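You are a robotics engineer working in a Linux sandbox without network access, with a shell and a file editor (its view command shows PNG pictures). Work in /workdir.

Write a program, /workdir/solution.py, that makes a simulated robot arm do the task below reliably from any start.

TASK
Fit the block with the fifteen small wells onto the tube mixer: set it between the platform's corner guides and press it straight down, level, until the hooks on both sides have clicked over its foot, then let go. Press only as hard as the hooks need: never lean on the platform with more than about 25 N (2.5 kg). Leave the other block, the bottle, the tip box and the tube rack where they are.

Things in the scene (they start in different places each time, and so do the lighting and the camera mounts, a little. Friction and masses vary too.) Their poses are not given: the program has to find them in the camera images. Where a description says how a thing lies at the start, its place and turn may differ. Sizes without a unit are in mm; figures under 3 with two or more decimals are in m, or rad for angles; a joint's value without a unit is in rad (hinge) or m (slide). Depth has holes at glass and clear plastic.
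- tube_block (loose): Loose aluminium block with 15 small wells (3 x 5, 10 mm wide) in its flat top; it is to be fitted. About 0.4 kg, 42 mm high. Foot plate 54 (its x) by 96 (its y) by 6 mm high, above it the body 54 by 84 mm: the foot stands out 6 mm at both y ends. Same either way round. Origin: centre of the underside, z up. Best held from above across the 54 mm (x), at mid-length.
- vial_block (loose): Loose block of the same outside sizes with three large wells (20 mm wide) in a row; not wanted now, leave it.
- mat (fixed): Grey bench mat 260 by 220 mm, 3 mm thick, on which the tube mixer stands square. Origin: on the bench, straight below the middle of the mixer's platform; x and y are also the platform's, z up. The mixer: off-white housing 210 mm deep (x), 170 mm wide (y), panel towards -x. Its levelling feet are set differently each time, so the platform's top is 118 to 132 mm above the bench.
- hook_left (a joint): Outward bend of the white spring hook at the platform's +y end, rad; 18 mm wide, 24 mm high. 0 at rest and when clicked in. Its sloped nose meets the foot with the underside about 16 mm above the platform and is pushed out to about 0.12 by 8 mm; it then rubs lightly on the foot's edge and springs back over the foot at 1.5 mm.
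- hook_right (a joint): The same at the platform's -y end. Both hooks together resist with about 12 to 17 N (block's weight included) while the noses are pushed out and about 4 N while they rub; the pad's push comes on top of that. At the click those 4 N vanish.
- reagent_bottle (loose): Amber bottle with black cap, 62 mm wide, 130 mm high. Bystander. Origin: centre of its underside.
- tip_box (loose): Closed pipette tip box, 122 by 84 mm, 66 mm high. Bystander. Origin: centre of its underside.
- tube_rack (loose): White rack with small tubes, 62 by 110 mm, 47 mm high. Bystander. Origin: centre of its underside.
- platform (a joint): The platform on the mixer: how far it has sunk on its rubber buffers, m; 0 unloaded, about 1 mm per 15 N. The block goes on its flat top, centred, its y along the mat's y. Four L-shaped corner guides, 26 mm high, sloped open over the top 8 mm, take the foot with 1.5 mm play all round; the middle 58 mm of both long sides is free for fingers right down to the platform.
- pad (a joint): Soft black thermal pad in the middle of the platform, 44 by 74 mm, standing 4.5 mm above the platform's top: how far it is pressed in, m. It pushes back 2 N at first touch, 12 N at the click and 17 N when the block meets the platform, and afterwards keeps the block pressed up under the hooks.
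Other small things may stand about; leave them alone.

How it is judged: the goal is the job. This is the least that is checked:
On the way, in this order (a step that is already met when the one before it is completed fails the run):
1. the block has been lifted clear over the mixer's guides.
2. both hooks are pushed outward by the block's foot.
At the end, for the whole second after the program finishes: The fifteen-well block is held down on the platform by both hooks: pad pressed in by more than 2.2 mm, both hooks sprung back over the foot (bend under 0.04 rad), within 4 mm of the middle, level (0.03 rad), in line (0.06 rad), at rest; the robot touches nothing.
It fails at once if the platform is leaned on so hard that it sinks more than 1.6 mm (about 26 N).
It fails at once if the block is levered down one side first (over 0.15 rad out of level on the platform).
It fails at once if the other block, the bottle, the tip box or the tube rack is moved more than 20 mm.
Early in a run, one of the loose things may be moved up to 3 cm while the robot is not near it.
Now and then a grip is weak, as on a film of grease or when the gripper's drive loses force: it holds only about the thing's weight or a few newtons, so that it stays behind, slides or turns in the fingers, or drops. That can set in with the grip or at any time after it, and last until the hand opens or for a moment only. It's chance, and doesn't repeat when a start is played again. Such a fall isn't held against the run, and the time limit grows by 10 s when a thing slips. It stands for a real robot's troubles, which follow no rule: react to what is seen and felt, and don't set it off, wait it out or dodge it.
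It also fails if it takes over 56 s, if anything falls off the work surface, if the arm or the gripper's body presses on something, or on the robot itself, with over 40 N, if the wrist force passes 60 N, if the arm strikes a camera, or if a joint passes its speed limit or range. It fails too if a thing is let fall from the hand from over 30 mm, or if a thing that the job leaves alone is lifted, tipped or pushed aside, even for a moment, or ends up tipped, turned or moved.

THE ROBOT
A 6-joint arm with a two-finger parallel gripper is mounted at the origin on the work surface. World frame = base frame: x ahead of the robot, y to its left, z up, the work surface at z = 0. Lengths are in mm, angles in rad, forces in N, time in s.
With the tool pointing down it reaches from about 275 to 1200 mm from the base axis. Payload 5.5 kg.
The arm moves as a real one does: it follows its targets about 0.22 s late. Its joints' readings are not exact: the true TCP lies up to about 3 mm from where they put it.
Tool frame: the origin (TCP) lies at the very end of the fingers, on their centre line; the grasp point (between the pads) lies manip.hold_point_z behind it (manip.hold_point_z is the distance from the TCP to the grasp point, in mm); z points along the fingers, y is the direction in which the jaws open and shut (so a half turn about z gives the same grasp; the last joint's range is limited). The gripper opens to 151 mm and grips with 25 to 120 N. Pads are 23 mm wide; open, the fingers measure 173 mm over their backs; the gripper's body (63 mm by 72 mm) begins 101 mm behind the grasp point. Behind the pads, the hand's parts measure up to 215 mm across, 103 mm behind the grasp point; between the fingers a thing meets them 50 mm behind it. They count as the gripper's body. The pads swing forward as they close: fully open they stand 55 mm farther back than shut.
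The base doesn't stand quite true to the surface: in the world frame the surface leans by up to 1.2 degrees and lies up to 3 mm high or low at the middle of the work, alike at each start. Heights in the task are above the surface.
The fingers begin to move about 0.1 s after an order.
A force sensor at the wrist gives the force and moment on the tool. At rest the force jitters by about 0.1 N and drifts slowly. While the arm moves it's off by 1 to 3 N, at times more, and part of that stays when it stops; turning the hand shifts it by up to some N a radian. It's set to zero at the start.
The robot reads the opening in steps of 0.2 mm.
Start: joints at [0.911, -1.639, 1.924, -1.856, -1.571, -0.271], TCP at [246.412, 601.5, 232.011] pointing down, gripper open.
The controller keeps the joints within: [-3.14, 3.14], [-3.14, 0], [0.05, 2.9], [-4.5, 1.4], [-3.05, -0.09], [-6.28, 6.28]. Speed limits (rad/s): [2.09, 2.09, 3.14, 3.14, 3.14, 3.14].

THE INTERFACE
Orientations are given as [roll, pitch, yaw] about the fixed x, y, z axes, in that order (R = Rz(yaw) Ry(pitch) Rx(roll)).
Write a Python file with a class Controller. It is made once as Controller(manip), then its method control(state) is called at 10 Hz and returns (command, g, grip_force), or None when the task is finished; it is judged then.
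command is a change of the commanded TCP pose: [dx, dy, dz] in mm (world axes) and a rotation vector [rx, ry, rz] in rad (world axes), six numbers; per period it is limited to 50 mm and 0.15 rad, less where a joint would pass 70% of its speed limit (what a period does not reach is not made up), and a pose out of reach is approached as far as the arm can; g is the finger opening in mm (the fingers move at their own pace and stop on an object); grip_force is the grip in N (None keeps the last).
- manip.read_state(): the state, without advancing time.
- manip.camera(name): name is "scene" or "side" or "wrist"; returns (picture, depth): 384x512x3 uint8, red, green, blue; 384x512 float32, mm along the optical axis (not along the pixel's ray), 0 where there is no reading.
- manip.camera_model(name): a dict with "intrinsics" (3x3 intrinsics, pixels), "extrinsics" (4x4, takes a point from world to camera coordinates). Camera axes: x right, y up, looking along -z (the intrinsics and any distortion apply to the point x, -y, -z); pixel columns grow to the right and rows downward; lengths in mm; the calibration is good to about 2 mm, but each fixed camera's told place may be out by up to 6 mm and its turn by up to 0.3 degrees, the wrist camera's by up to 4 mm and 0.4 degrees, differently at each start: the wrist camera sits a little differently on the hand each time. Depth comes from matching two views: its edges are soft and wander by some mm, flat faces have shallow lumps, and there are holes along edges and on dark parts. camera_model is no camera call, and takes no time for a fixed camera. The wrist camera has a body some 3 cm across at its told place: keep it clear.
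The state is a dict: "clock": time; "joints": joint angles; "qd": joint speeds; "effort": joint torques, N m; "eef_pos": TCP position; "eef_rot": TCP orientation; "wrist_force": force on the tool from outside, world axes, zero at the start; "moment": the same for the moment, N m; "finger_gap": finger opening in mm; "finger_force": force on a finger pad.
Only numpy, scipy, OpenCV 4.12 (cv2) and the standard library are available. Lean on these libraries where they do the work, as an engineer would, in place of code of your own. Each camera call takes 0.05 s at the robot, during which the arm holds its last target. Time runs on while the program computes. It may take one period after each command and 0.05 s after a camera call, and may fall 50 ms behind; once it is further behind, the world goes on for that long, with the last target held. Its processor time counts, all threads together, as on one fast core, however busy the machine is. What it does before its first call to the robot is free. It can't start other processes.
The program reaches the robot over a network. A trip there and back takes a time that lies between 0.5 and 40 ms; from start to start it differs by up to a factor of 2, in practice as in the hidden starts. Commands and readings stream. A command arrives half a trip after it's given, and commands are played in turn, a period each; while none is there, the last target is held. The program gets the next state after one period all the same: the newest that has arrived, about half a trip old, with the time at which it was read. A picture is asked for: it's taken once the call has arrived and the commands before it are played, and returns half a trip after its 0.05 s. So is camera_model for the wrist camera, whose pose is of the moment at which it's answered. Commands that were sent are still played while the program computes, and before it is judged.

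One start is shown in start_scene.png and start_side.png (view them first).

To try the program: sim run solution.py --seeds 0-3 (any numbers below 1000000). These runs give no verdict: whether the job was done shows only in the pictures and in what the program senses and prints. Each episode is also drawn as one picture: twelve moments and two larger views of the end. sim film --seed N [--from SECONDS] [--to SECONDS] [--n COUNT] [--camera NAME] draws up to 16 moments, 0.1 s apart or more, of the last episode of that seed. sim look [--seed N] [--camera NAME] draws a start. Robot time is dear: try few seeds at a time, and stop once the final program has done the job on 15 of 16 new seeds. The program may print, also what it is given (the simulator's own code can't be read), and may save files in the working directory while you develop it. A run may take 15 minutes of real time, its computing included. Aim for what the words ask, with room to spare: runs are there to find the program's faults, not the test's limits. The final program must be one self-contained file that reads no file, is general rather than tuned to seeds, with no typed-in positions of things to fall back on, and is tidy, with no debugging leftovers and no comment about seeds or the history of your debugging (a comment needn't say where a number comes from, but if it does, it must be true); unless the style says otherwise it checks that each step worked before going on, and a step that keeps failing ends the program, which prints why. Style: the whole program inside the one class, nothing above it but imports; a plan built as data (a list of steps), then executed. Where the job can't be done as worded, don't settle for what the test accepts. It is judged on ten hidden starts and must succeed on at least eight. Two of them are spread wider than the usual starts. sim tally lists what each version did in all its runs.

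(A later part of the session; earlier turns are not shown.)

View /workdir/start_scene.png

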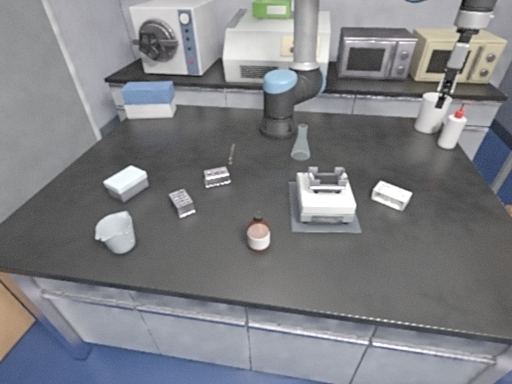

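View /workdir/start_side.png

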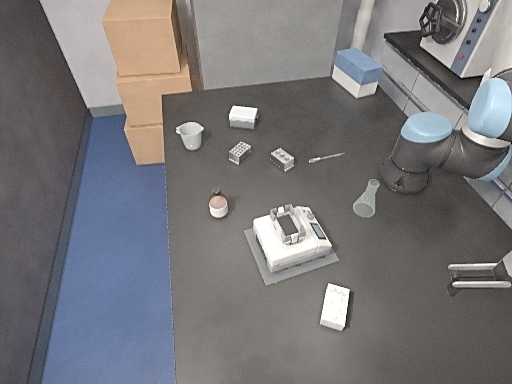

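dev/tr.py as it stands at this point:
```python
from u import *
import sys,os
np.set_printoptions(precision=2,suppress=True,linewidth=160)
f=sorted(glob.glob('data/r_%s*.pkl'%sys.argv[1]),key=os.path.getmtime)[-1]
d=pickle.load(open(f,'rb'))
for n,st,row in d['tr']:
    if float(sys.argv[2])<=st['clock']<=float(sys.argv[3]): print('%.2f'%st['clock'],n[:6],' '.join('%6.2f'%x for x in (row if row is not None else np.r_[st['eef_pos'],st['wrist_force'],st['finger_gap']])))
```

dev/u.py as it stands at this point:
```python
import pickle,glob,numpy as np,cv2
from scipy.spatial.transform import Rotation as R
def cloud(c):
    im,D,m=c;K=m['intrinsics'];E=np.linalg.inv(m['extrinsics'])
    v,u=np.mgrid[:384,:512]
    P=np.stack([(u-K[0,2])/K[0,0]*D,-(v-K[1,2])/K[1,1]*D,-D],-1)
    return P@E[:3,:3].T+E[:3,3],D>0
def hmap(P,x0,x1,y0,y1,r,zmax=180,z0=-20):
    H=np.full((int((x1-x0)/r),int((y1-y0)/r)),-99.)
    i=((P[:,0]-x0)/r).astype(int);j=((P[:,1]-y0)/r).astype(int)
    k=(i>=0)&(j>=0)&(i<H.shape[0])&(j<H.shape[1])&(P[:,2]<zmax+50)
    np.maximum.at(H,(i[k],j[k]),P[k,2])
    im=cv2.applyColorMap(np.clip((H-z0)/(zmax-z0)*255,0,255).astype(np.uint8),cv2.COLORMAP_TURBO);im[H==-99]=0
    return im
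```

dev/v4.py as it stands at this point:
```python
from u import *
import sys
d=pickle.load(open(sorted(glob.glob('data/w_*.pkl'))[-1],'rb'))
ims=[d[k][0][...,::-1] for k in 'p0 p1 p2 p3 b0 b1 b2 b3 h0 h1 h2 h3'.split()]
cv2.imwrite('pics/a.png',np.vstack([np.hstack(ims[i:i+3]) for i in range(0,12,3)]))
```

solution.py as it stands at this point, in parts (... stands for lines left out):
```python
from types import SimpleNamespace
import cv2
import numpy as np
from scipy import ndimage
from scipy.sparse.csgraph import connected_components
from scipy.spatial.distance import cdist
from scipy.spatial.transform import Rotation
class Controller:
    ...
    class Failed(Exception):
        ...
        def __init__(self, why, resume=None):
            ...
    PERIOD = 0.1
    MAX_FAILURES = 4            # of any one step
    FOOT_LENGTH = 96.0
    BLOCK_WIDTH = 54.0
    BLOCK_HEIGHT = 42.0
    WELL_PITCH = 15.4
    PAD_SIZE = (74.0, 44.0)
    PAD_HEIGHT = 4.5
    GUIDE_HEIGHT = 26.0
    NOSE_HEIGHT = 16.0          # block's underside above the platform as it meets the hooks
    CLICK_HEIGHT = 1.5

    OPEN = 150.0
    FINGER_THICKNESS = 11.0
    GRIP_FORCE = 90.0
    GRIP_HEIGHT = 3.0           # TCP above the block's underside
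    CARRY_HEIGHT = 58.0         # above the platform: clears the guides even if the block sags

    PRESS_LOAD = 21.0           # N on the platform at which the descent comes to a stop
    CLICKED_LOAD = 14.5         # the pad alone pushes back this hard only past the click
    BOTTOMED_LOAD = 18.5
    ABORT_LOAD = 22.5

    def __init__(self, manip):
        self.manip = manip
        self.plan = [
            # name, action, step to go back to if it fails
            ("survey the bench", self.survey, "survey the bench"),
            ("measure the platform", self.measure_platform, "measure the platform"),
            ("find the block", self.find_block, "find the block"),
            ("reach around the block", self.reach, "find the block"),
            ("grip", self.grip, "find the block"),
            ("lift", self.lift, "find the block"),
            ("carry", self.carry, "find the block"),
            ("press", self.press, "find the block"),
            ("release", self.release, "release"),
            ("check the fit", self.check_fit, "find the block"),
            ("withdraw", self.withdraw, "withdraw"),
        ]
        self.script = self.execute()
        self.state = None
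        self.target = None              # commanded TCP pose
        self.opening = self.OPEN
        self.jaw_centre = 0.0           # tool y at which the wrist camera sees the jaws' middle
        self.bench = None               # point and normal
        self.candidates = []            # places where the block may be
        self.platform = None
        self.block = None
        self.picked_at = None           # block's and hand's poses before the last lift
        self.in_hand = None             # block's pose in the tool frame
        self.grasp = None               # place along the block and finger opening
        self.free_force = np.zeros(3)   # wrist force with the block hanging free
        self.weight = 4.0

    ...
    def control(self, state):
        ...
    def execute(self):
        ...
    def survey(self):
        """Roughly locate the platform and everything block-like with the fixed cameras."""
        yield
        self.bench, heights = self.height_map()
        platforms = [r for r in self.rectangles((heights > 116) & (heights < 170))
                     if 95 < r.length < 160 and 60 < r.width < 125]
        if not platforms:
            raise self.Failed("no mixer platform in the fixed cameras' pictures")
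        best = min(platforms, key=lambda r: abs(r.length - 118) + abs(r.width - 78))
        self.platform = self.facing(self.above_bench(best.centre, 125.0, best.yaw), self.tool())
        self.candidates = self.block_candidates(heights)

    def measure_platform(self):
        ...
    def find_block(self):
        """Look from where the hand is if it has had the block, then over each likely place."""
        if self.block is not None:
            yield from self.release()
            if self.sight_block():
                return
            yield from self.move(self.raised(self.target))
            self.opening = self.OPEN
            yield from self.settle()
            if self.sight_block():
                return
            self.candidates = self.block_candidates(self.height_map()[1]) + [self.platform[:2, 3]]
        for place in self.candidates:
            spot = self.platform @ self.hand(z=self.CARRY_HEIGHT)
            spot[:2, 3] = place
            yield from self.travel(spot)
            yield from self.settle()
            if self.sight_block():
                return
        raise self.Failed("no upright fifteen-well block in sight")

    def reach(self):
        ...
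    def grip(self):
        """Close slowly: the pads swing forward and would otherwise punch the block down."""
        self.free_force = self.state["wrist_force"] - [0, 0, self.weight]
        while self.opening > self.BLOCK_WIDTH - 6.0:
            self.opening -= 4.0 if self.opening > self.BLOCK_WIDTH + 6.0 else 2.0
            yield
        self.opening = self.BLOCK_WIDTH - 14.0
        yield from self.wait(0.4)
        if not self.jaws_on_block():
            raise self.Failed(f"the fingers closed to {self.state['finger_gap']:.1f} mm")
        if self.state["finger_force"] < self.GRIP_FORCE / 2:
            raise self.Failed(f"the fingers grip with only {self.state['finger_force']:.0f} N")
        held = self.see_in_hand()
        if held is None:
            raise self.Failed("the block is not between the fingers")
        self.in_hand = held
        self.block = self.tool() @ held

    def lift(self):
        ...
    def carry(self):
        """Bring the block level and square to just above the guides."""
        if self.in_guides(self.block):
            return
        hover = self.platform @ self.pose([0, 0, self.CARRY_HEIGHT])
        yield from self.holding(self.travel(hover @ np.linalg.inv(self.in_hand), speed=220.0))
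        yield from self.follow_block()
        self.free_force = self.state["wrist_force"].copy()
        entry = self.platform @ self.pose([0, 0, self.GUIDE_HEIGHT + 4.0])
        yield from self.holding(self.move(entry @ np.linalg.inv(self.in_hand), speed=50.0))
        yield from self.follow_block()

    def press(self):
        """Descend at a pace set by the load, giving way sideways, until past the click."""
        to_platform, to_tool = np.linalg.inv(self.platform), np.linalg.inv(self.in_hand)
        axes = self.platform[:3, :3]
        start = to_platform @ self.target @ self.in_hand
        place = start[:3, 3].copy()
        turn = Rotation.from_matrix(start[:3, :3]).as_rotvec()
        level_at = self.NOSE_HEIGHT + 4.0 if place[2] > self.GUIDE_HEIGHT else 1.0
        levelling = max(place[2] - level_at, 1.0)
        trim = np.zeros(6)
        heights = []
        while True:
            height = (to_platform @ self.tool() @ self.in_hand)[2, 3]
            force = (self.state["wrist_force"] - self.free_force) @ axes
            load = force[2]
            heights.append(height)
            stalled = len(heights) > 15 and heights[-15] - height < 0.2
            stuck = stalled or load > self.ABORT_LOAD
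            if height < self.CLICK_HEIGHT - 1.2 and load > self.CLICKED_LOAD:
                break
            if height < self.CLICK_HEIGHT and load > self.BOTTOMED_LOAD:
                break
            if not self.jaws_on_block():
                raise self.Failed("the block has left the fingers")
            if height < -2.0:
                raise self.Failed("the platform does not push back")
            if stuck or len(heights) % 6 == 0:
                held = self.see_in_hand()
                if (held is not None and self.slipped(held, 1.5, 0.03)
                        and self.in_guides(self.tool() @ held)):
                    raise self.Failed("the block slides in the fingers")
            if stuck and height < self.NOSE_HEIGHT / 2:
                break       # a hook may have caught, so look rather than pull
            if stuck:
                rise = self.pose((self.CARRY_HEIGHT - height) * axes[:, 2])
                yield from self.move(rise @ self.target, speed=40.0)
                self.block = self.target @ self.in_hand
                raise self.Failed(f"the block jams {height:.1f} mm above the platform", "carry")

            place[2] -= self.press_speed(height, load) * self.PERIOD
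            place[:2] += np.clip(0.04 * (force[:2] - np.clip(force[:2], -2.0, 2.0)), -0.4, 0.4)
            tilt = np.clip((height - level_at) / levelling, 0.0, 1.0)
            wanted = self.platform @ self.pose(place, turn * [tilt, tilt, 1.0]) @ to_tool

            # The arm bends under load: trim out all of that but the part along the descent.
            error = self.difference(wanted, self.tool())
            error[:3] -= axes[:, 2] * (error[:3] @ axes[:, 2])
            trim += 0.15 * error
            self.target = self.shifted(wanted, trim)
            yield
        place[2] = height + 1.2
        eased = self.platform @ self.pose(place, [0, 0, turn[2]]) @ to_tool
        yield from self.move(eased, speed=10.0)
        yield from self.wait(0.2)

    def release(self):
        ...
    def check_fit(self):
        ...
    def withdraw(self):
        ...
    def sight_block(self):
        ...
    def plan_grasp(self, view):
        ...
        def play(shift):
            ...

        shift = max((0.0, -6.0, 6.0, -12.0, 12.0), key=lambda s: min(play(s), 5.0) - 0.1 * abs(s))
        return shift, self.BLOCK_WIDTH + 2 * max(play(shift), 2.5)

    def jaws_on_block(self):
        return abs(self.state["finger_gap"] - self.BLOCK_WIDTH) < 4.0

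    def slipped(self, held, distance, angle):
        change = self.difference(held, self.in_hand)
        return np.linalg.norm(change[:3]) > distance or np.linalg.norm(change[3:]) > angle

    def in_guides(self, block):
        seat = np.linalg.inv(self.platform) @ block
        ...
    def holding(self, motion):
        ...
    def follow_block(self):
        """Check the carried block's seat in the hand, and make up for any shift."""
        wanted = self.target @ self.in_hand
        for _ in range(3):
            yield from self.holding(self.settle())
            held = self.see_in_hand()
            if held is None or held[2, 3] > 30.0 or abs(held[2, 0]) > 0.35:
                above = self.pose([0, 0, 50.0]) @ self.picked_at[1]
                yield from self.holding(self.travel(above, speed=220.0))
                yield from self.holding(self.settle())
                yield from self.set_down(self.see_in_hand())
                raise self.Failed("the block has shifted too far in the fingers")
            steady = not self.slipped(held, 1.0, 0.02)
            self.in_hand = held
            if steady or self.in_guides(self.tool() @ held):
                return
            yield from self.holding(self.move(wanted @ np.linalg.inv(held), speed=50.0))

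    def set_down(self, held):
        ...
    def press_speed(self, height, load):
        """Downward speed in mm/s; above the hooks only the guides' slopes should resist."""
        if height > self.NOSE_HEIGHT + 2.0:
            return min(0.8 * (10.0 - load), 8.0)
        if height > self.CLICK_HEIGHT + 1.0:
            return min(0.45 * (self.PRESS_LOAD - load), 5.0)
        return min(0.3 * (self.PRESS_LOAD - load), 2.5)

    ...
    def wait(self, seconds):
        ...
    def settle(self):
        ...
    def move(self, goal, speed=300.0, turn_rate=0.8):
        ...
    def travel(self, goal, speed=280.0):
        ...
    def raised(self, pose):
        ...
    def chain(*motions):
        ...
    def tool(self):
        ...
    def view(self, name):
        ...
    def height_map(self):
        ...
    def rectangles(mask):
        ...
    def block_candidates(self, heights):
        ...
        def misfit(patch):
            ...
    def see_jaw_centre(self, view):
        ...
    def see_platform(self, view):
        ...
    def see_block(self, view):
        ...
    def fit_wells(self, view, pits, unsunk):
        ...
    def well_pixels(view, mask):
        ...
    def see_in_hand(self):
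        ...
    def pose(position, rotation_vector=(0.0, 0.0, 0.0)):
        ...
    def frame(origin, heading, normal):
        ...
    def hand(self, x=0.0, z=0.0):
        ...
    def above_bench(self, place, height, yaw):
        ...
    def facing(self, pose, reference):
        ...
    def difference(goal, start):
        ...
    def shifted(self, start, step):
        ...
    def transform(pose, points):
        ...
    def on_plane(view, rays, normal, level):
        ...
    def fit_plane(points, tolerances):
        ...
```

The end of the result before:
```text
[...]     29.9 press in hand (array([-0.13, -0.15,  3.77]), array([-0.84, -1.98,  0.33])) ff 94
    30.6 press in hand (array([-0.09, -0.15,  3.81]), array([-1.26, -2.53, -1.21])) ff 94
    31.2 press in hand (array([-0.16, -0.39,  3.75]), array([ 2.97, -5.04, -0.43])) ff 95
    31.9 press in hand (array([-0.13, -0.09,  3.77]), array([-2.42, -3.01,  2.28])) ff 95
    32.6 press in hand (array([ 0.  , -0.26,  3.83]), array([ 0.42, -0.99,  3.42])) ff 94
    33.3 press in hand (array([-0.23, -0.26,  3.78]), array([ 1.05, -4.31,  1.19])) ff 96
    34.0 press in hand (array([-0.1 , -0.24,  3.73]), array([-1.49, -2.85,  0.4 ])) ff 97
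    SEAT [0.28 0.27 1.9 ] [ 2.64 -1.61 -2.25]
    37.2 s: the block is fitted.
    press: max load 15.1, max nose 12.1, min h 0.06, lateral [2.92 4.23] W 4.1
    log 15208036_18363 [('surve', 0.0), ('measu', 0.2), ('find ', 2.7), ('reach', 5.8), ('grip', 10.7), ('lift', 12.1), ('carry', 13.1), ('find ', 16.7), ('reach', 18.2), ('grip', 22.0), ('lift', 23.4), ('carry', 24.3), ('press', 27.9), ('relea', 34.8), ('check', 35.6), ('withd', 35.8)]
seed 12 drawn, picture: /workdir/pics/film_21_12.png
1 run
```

```bash
cd /workdir; python3 dev/tr.py 15079387 19.5 22; python3 dev/tr.py 15141011 14.2 16.2;  sim film --seed 12 --from 15.2 --to 24 --n 16 --camera side
```

View /workdir/pics/film_21_12.png

```text
19.54 press   0.09  -0.35  10.80   2.28   0.29   6.26   0.03  -0.77  -0.04  53.76   8.56
19.64 press   0.08  -0.36  10.51   2.32   0.29   6.66   0.03  -0.79  -0.02  53.76   8.58
19.74 press   0.10  -0.39  10.17   2.46   0.23   7.22   0.03  -0.80  -0.01  53.76   8.62
19.84 press   0.10  -0.42   9.79   2.47   0.23   8.32   0.04  -0.80  -0.01  53.76   8.66
19.94 press   0.11  -0.45   9.38   2.26   0.26   8.96   0.04  -0.81  -0.04  53.76   8.71
20.04 press   0.13  -0.46   8.97   2.29   0.38   9.79   0.06  -0.80  -0.03  53.76   8.76
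20.28 press   0.02  -0.20   7.80   0.78  -1.51   4.72  -0.61  -0.28  -0.07  53.76   8.06
20.38 press  -0.02  -0.13   7.46   0.27  -1.30   4.96  -0.54  -0.14  -0.09  53.76   7.97
20.48 press  -0.06  -0.15   7.11  -0.26  -1.44   5.47  -0.60   0.02  -0.08  53.76   7.92
20.58 press  -0.08  -0.15   6.69  -0.77  -1.41   5.85  -0.63   0.21  -0.09  53.76   7.88
20.68 press  -0.11  -0.16   6.24  -1.27  -1.37   5.91  -0.64   0.40  -0.10  53.76   7.88
20.78 find t  -0.14  -0.19   5.83  -2.02  -0.24   8.63  -0.13   0.67  -0.08  53.76   8.16
21.02 find t   0.01  -0.08   4.83   0.19  -1.79   5.58  -0.76   0.08  -0.01  53.76   7.75
21.12 find t   0.03   0.18   4.51   0.02   0.24   4.69  -0.04   0.05  -0.02  58.75   0.00
21.23 find t   0.03   0.22   4.41  -0.09  -0.03   4.72  -0.05   0.05  -0.01  63.74   0.00
21.32 find t   0.03   0.22   4.38  -0.02   0.03   4.75  -0.04   0.05   0.00  68.74   0.00
21.43 find t   0.03   0.22   4.38  -0.07   0.04   4.71  -0.03   0.05  -0.03  72.00   0.00
21.52 find t   0.04   0.22   4.38   0.04   0.04   4.73  -0.03   0.05   0.01  72.00   0.00
21.62 reach    0.04   0.22   4.37   0.07   0.06   4.72  -0.05   0.04   0.01  72.00   0.00
21.81 reach    0.02   0.21   4.34  -0.13  -0.01   4.64  -0.04   0.06   0.00  72.00   0.00
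21.91 reach    0.25   0.12   3.86  -0.17  -0.10   4.75  -0.04   0.04   0.01  67.97   0.00
14.29 carry -397.09 -141.63  59.69  -0.62   0.05   0.45  -0.06   0.23   0.00  52.03  94.31
14.39 carry -375.76 -134.46  59.69  -0.93  -0.13   0.39  -0.04   0.21  -0.00  52.03  94.31
14.49 carry -351.37 -126.22  59.61  -1.96  -0.14   0.58  -0.04   0.18  -0.00  52.03  94.31
14.59 carry -324.48 -117.25  59.68  -0.13  -0.56   4.68  -0.05   0.11   0.01  56.06   0.00
14.69 carry -295.53 -107.43  59.63   0.71   1.30   4.69  -0.01   0.11  -0.01  56.06   0.00
14.79 carry -265.15 -96.93  59.45   0.07   0.19   4.34  -0.00   0.06   0.01  56.06   0.00
14.89 carry -233.99 -86.05  59.25   0.88   0.57   4.10   0.00   0.05   0.00  56.06   0.00
14.99 carry -202.65 -74.99  59.07  -0.23  -0.11   3.93  -0.00   0.03  -0.00  44.35   0.00
15.09 carry -172.26 -64.03  58.87   2.43   1.00   4.18   0.08  -0.33   0.00  39.94   0.00
15.19 carry -150.91 -55.59  58.78   1.98   2.21   3.93   0.14  -0.32   0.00  39.94   0.00
15.29 carry -140.21 -51.00  58.75   0.78   0.76   4.03   0.09  -0.16   0.00  39.94   0.00
15.39 carry -135.42 -48.86  58.69   0.53   0.81   3.73   0.03  -0.06  -0.00  39.94   0.00
15.49 carry -133.37 -47.93  58.65  -0.01   0.39   3.96   0.02   0.01  -0.01  39.94   0.00
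15.59 carry -132.52 -47.55  58.65  -0.06   0.10   4.08   0.00   0.02   0.01  39.94   0.00
15.69 carry -132.16 -47.38  58.64  -0.12   0.03   4.00  -0.01   0.02   0.00  39.94   0.00
15.79 carry -132.01 -47.32  58.65  -0.26   0.02   4.28   0.01   0.05  -0.01  39.94   0.00
15.89 find t -131.95 -47.30  58.64  -0.29   0.01   4.24   0.01   0.04  -0.00  39.94   0.00
15.99 find t -131.93 -47.28  58.65  -0.27   0.05   4.17   0.01   0.04   0.01  39.94   0.00
16.09 find t -131.91 -47.28  58.64  -0.20   0.07   4.13   0.01   0.04  -0.01  44.93   0.00
16.19 find t -131.90 -47.28  58.66  -0.21   0.07   4.13  -0.01   0.03   0.00  49.92   0.00
picture: /workdir/pics/part_0_12.png
```

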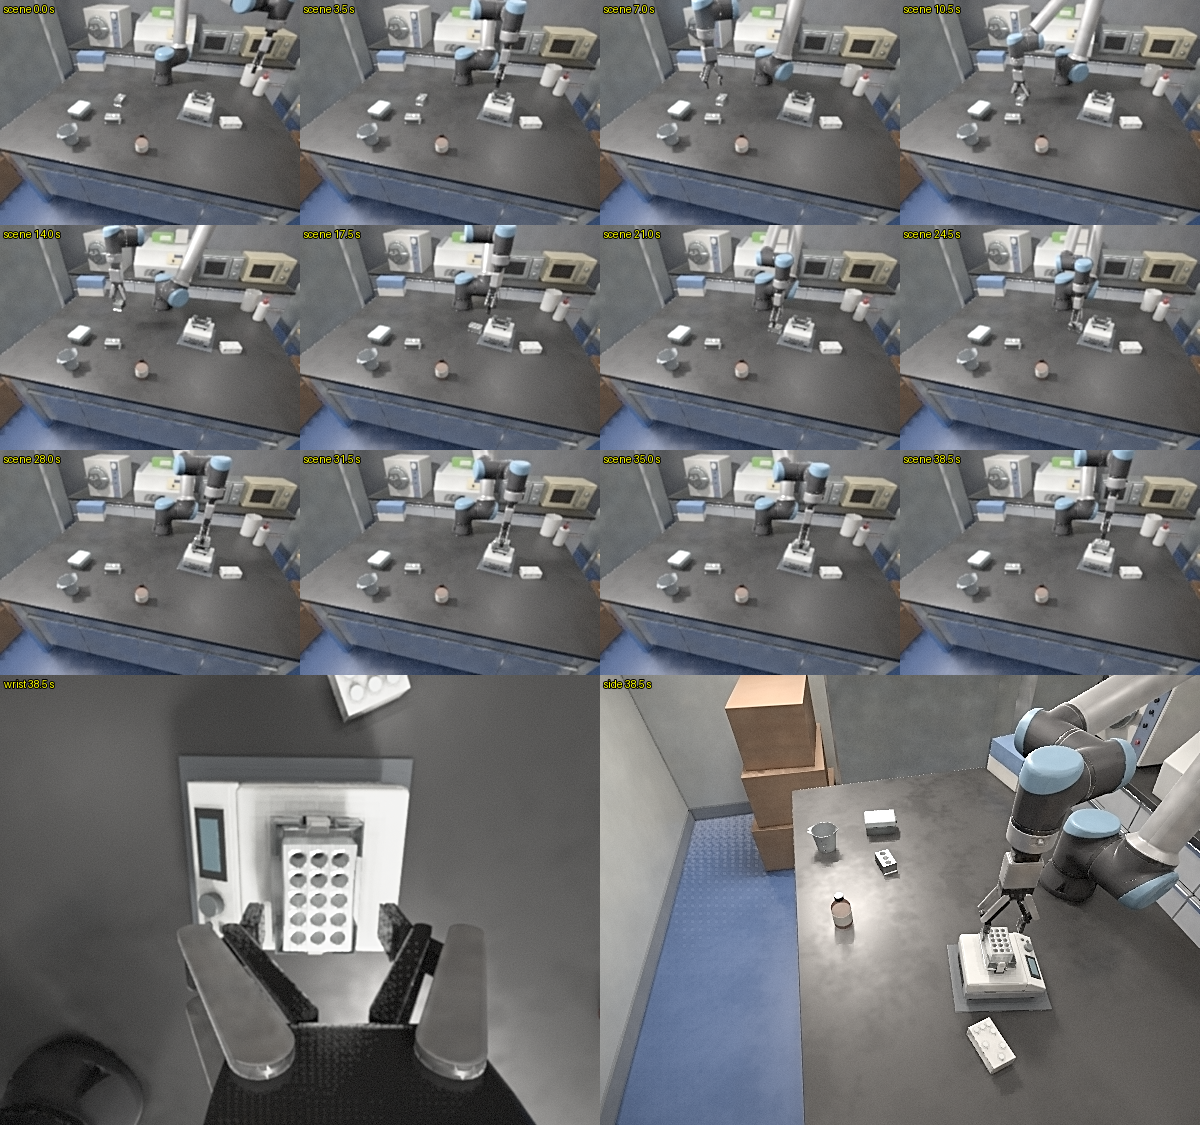

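```bash
cd /workdir; python3 - <<'E'
s=open('solution.py').read()
def rep(a,b,n=1):
    global s
    assert s.count(a)==n,a
    s=s.replace(a,b)
rep("heights > 116","heights > 109")
rep("speed=220.0","speed=self.CARRY_SPEED",2)
rep("\n    PRESS_LOAD","    CARRY_SPEED = 180.0\n\n    PRESS_LOAD")
rep('''            self.candidates = self.block_candidates(self.height_map()[1]) + [self.platform[:2, 3]]
        for place in self.candidates:
''','''            self.candidates = []
        if not self.candidates:
            self.candidates = self.block_candidates(self.height_map()[1]) + [self.platform[:2, 3]]
        while self.candidates:
''')
rep("spot[:2, 3] = place","spot[:2, 3] = self.candidates.pop(0)")
rep('''            if stuck or len(heights) % 6 == 0:
''','''            if height < self.NOSE_HEIGHT + 2.0 and self.grip_is_weak():
                raise self.Failed("the grip has lost its force")
            if stuck or len(heights) % (4 if height < self.NOSE_HEIGHT else 8) == 0:
''')
rep('''        if self.state["finger_force"] < self.GRIP_FORCE / 2:
''','''        if self.grip_is_weak():
''')
rep('''    def slipped(''','''    def grip_is_weak(self):
        return self.state["finger_force"] < self.GRIP_FORCE / 2

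    def slipped(''')
open('solution.py','w').write(s)
E
cat > dev/off.py <<'E'
import sys;sys.path.insert(0,'/workdir')
from u import *
from solution import Controller
np.set_printoptions(precision=2,suppress=True,linewidth=160)
class M:
    def camera(s,n): s.c=s.L[n]; return s.c[1],s.c[2]
    def camera_model(s,n): return s.c[3]
    def read_state(s): return s.c[4]
ims=[]
for f in sorted(glob.glob('data/r_*.pkl'))[int(sys.argv[1]):]:
    d=pickle.load(open(f,'rb'));m=M();c=Controller(m);C=d['cam'];m.L={'scene':C[0],'side':C[1],'wrist':C[2]}
    c.state=C[0][4];list(c.survey());P=d['platform'];H=c.height_map()[1]
    r=[(round(x.length),round(x.width)) for x in c.rectangles((H>109)&(H<170))]
    e=c.difference(c.platform,P)
    out=[]
    for k in (2,-1):
        m.L['wrist']=C[k];v=c.view('wrist');q=c.transform(np.linalg.inv(P),v.points[v.valid])
        for sg in (1,-1):
            h=q[(abs(q[:,1])<6)&(q[:,0]*sg>44)&(q[:,0]*sg<70)&(q[:,2]>21)&(q[:,2]<26.5)]
            out.append(np.percentile(h[:,0]*sg,90) if len(h)>5 else np.nan)
    print(f[7:15],r,e[:3],'%.3f'%e[5],'hook outer edge before/after',np.array(out),'holes %.3f'%(1-v.valid.mean()))
    ims.append(np.vstack([cv2.resize(C[k][1][80:290,215:355,::-1],None,fx=2,fy=2,interpolation=2) for k in (2,-1)]))
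ims=ims[:14];ims+=[ims[0]*0]*(-len(ims)%7)
cv2.imwrite('pics/a.png',np.vstack([np.hstack(ims[i:i+7]) for i in range(0,len(ims),7)]))
E
python3 dev/off.py 0
```

View /workdir/pics/a.png

```text
14773529 [(20, 20), (130, 85)] [-5.89 -2.35  0.91] 0.127 hook outer edge before/after [55.27 54.6  55.62   nan] holes 0.038
14868160 [(24, 16), (118, 88)] [ 2.32  5.54 -0.38] 0.022 hook outer edge before/after [55.45 54.16 55.92   nan] holes 0.016
14868183 [(24, 20), (127, 95)] [-2.77 -1.97 -6.89] 0.000 hook outer edge before/after [55.41 54.06 56.24   nan] holes 0.026
14868392 [(28, 20), (120, 80)] [-0.36 -2.22 -0.46] -0.052 hook outer edge before/after [55.17 54.22 56.24   nan] holes 0.039
14868452 [(28, 24), (122, 83)] [-3.06 -2.37 -1.81] 0.050 hook outer edge before/after [55.11 54.   56.25   nan] holes 0.036
14906583 [(24, 24), (118, 85)] [-5.75 -6.91  2.44] -0.006 hook outer edge before/after [54.93 54.55 55.73   nan] holes 0.034
14908114 [(28, 28), (120, 92)] [-2.64 -2.69 -4.44] 0.085 hook outer edge before/after [55.45 53.68 55.69   nan] holes 0.061
14910780 [(24, 20), (115, 83)] [-2.    2.07  8.28] 0.089 hook outer edge before/after [55.05 54.52 56.16   nan] holes 0.038
14923648 [(32, 24), (124, 93)] [-0.04 -2.74 -0.53] -0.080 hook outer edge before/after [55.51 54.54 56.07   nan] holes 0.022
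15079387 [(20, 16), (128, 84)] [-0.12  1.64 -3.44] -0.030 hook outer edge before/after [55.27 54.38 56.1    nan] holes 0.033
15141011 [(20, 20), (118, 83)] [-0.46 -1.1   8.72] 0.043 hook outer edge before/after [55.52 53.96 55.93   nan] holes 0.021
15208036 [(28, 20), (123, 88)] [-2.65 -1.91 -7.13] 0.049 hook outer edge before/after [55.33 54.   56.34   nan] holes 0.024
```

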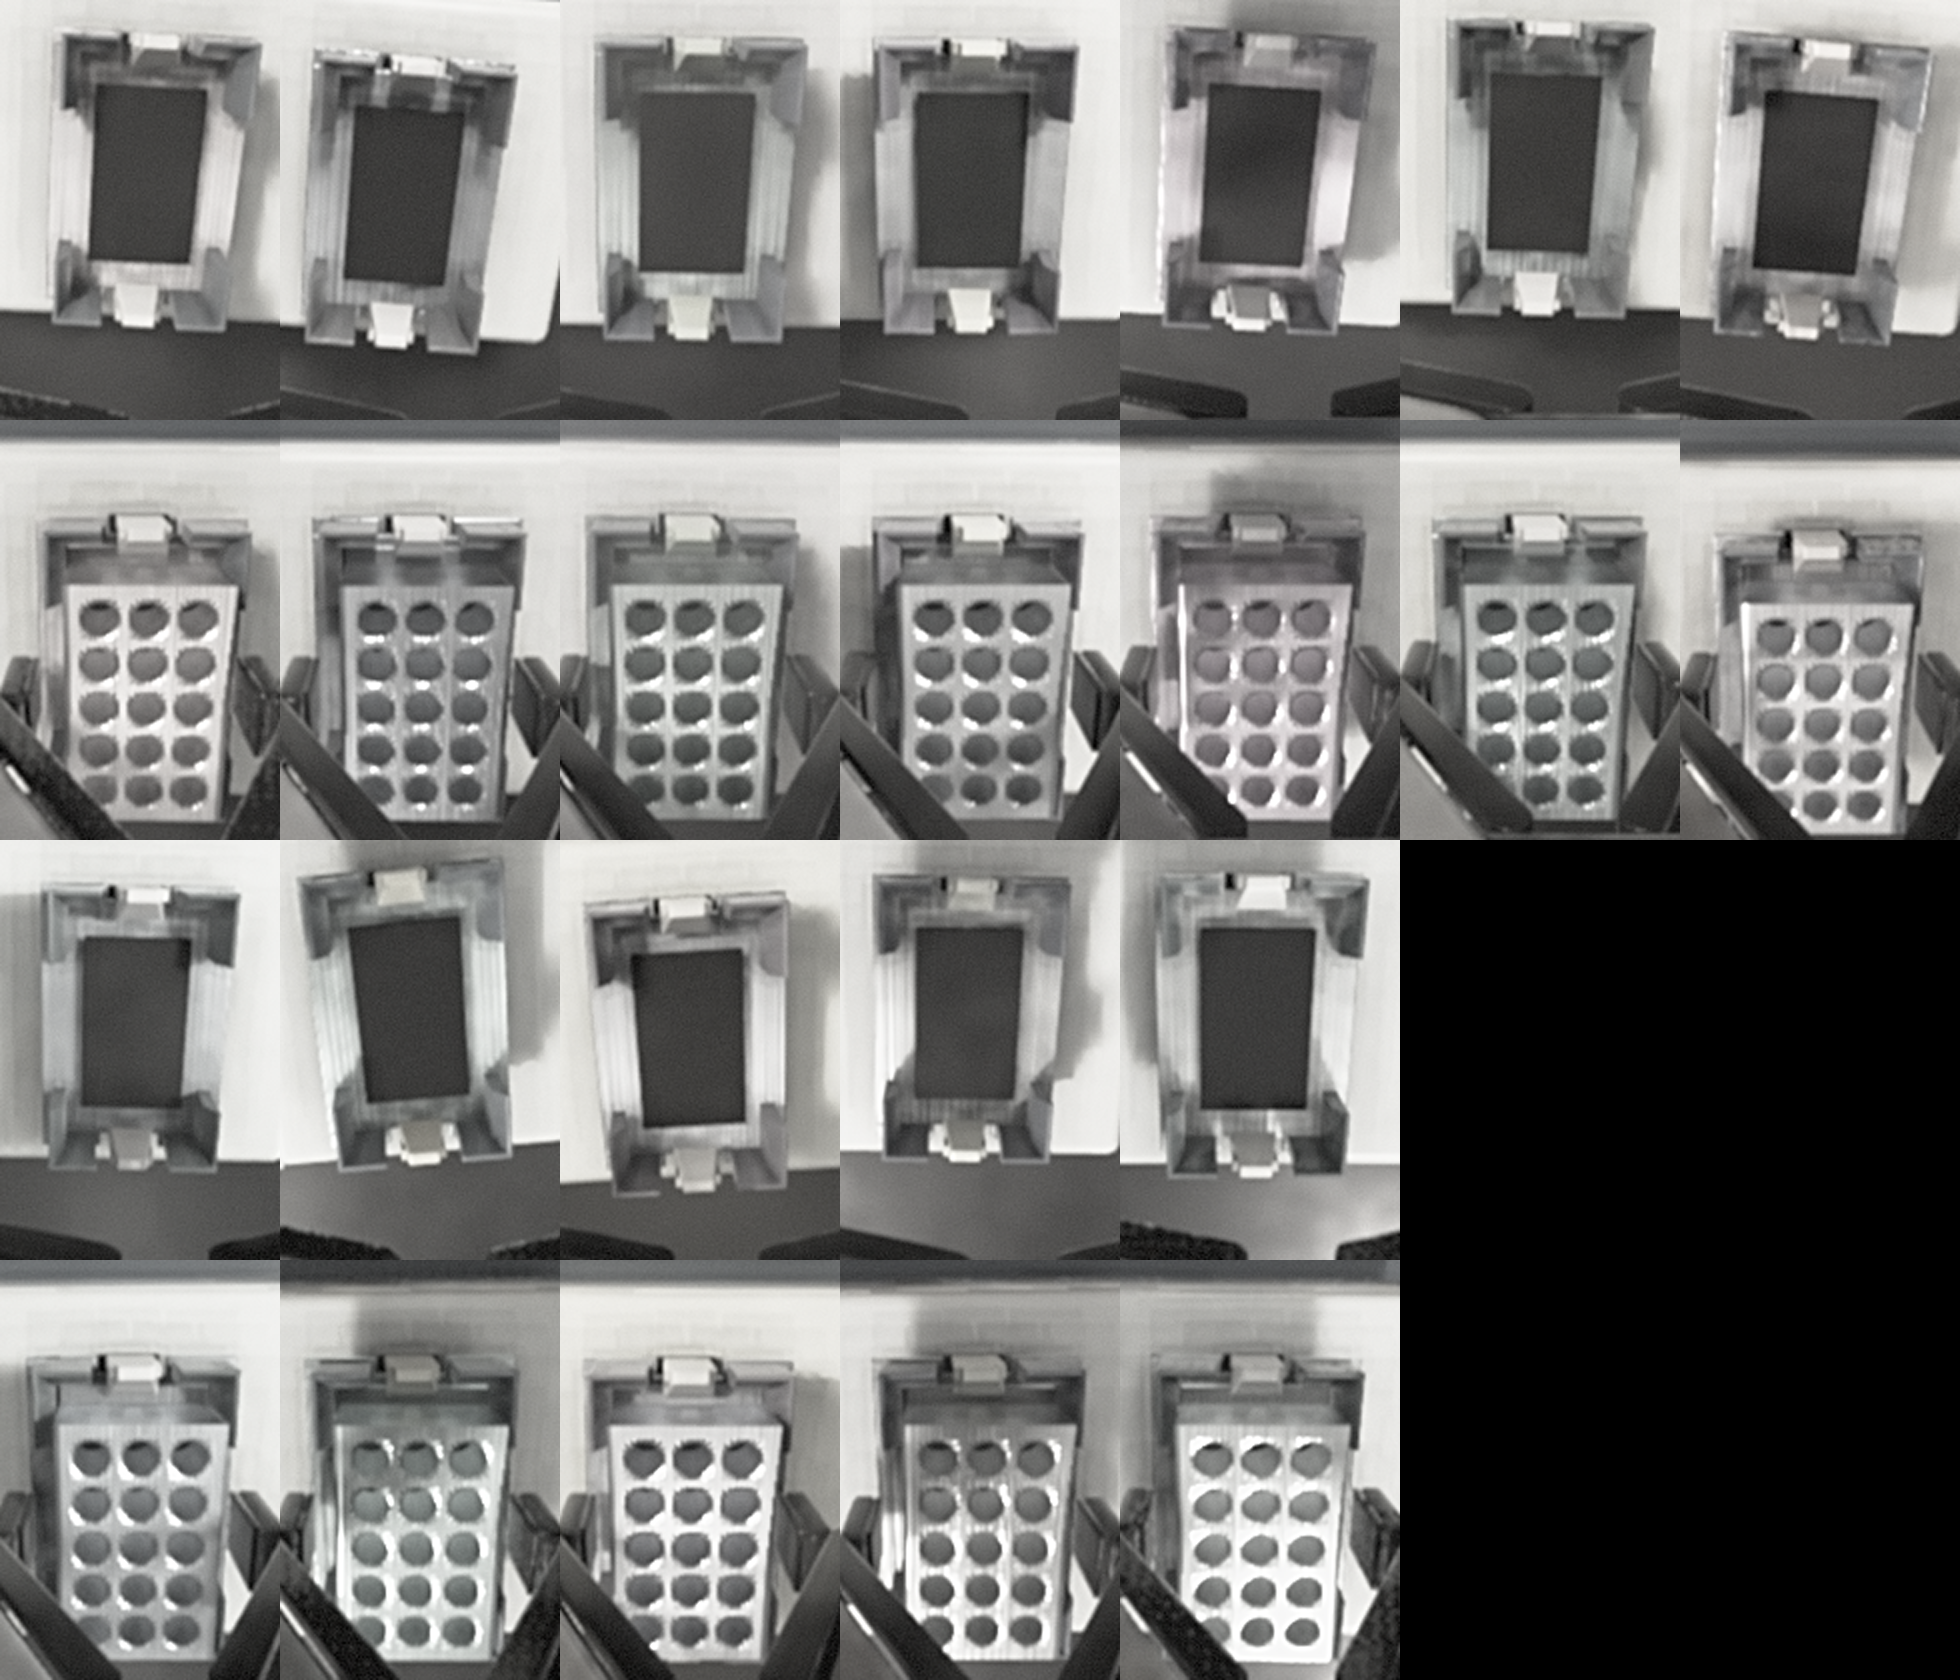

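```bash
cd /workdir; cat > dev/hook.py <<'E'
exec(open('dev/off.py').read().split('ims=[]')[0])
from scipy import ndimage as ndi
for f in sorted(glob.glob('data/r_*.pkl'))[-2:]:
    d=pickle.load(open(f,'rb'));m=M();c=Controller(m);C=d['cam'];P=d['platform'];rows=[]
    for k in [2]+list(range(len(C)-11,len(C))):
        m.L={'wrist':C[k]};v=c.view('wrist');q=c.transform(np.linalg.inv(P),v.points[v.valid])
        def edge(y0,y1,z0,z1):
            h=q[(abs(q[:,1])>=y0)&(abs(q[:,1])<y1)&(q[:,0]>44)&(q[:,0]<70)&(q[:,2]>z0)&(q[:,2]<z1)]
            return np.percentile(h[:,0],[50,90]) if len(h)>5 else np.nan
        print('tcp h %.1f'%(np.linalg.inv(P)@c.tool())[2,3],'hook',edge(0,7,21,26.5),'guide',edge(14,26,23,28))
        # rectified picture at the hook's top
        X,Y=np.meshgrid(np.arange(64,42,-.1),np.arange(20,-20,-.1),indexing='ij');W=c.transform(P,np.dstack([X,Y,X*0+24]))
        E=C[k][3]['extrinsics'];K=C[k][3]['intrinsics'];W=c.transform(E,W)
        rows.append(cv2.remap(C[k][1][...,::-1].copy(),(K[0,2]+K[0,0]*W[...,0]/-W[...,2]).astype('f'),(K[1,2]-K[1,1]*W[...,1]/-W[...,2]).astype('f'),2));rows[-1][84,::6]=(0,0,255)
    print()
cv2.imwrite('pics/a.png',np.vstack([np.hstack(rows[i:i+4]) for i in (0,4,8)]))
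E
python3 dev/hook.py
```

View /workdir/pics/a.png

```text
tcp h 28.8 hook [53.61 55.49] guide [54.23 55.14]
tcp h 33.7 hook [53.91 55.88] guide [54.09 55.62]
tcp h 30.9 hook [53.72 55.75] guide [53.95 55.84]
tcp h 26.0 hook [53.62 55.68] guide [52.08 55.3 ]
tcp h 21.3 hook [51.8  55.58] guide [52.95 55.26]
tcp h 18.0 hook [54.01 55.59] guide [54.4  55.82]
tcp h 15.2 hook [55.17 56.84] guide [54.59 55.56]
tcp h 12.7 hook [56.98 58.45] guide [54.47 55.51]
tcp h 9.2 hook [57.37 59.31] guide [54.26 55.69]
tcp h 6.2 hook [57.63 59.12] guide [54.57 55.75]
tcp h 4.5 hook [54.09 55.87] guide [54.38 55.56]
tcp h 5.2 hook [54.05 55.94] guide [54.27 55.47]

tcp h 13.0 hook [53.41 55.32] guide [53.99 55.47]
tcp h 33.6 hook [53.85 56.02] guide [54.41 55.7 ]
tcp h 30.7 hook [54.   56.09] guide [54.56 55.91]
tcp h 26.0 hook [53.66 55.84] guide [47.11 55.45]
tcp h 21.2 hook [52.15 55.63] guide [53.83 55.92]
tcp h 17.8 hook [54.17 55.8 ] guide [55.09 56.34]
tcp h 15.1 hook [55.33 57.33] guide [54.9  56.06]
tcp h 12.7 hook [57.01 58.56] guide [54.7 55.9]
tcp h 9.0 hook [57.42 59.38] guide [54.94 55.78]
tcp h 5.9 hook [57.72 59.22] guide [54.76 55.9 ]
tcp h 4.4 hook [54.2  56.03] guide [54.9  55.74]
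tcp h 5.2 hook [54.21 56.2 ] guide [54.77 55.88]
```

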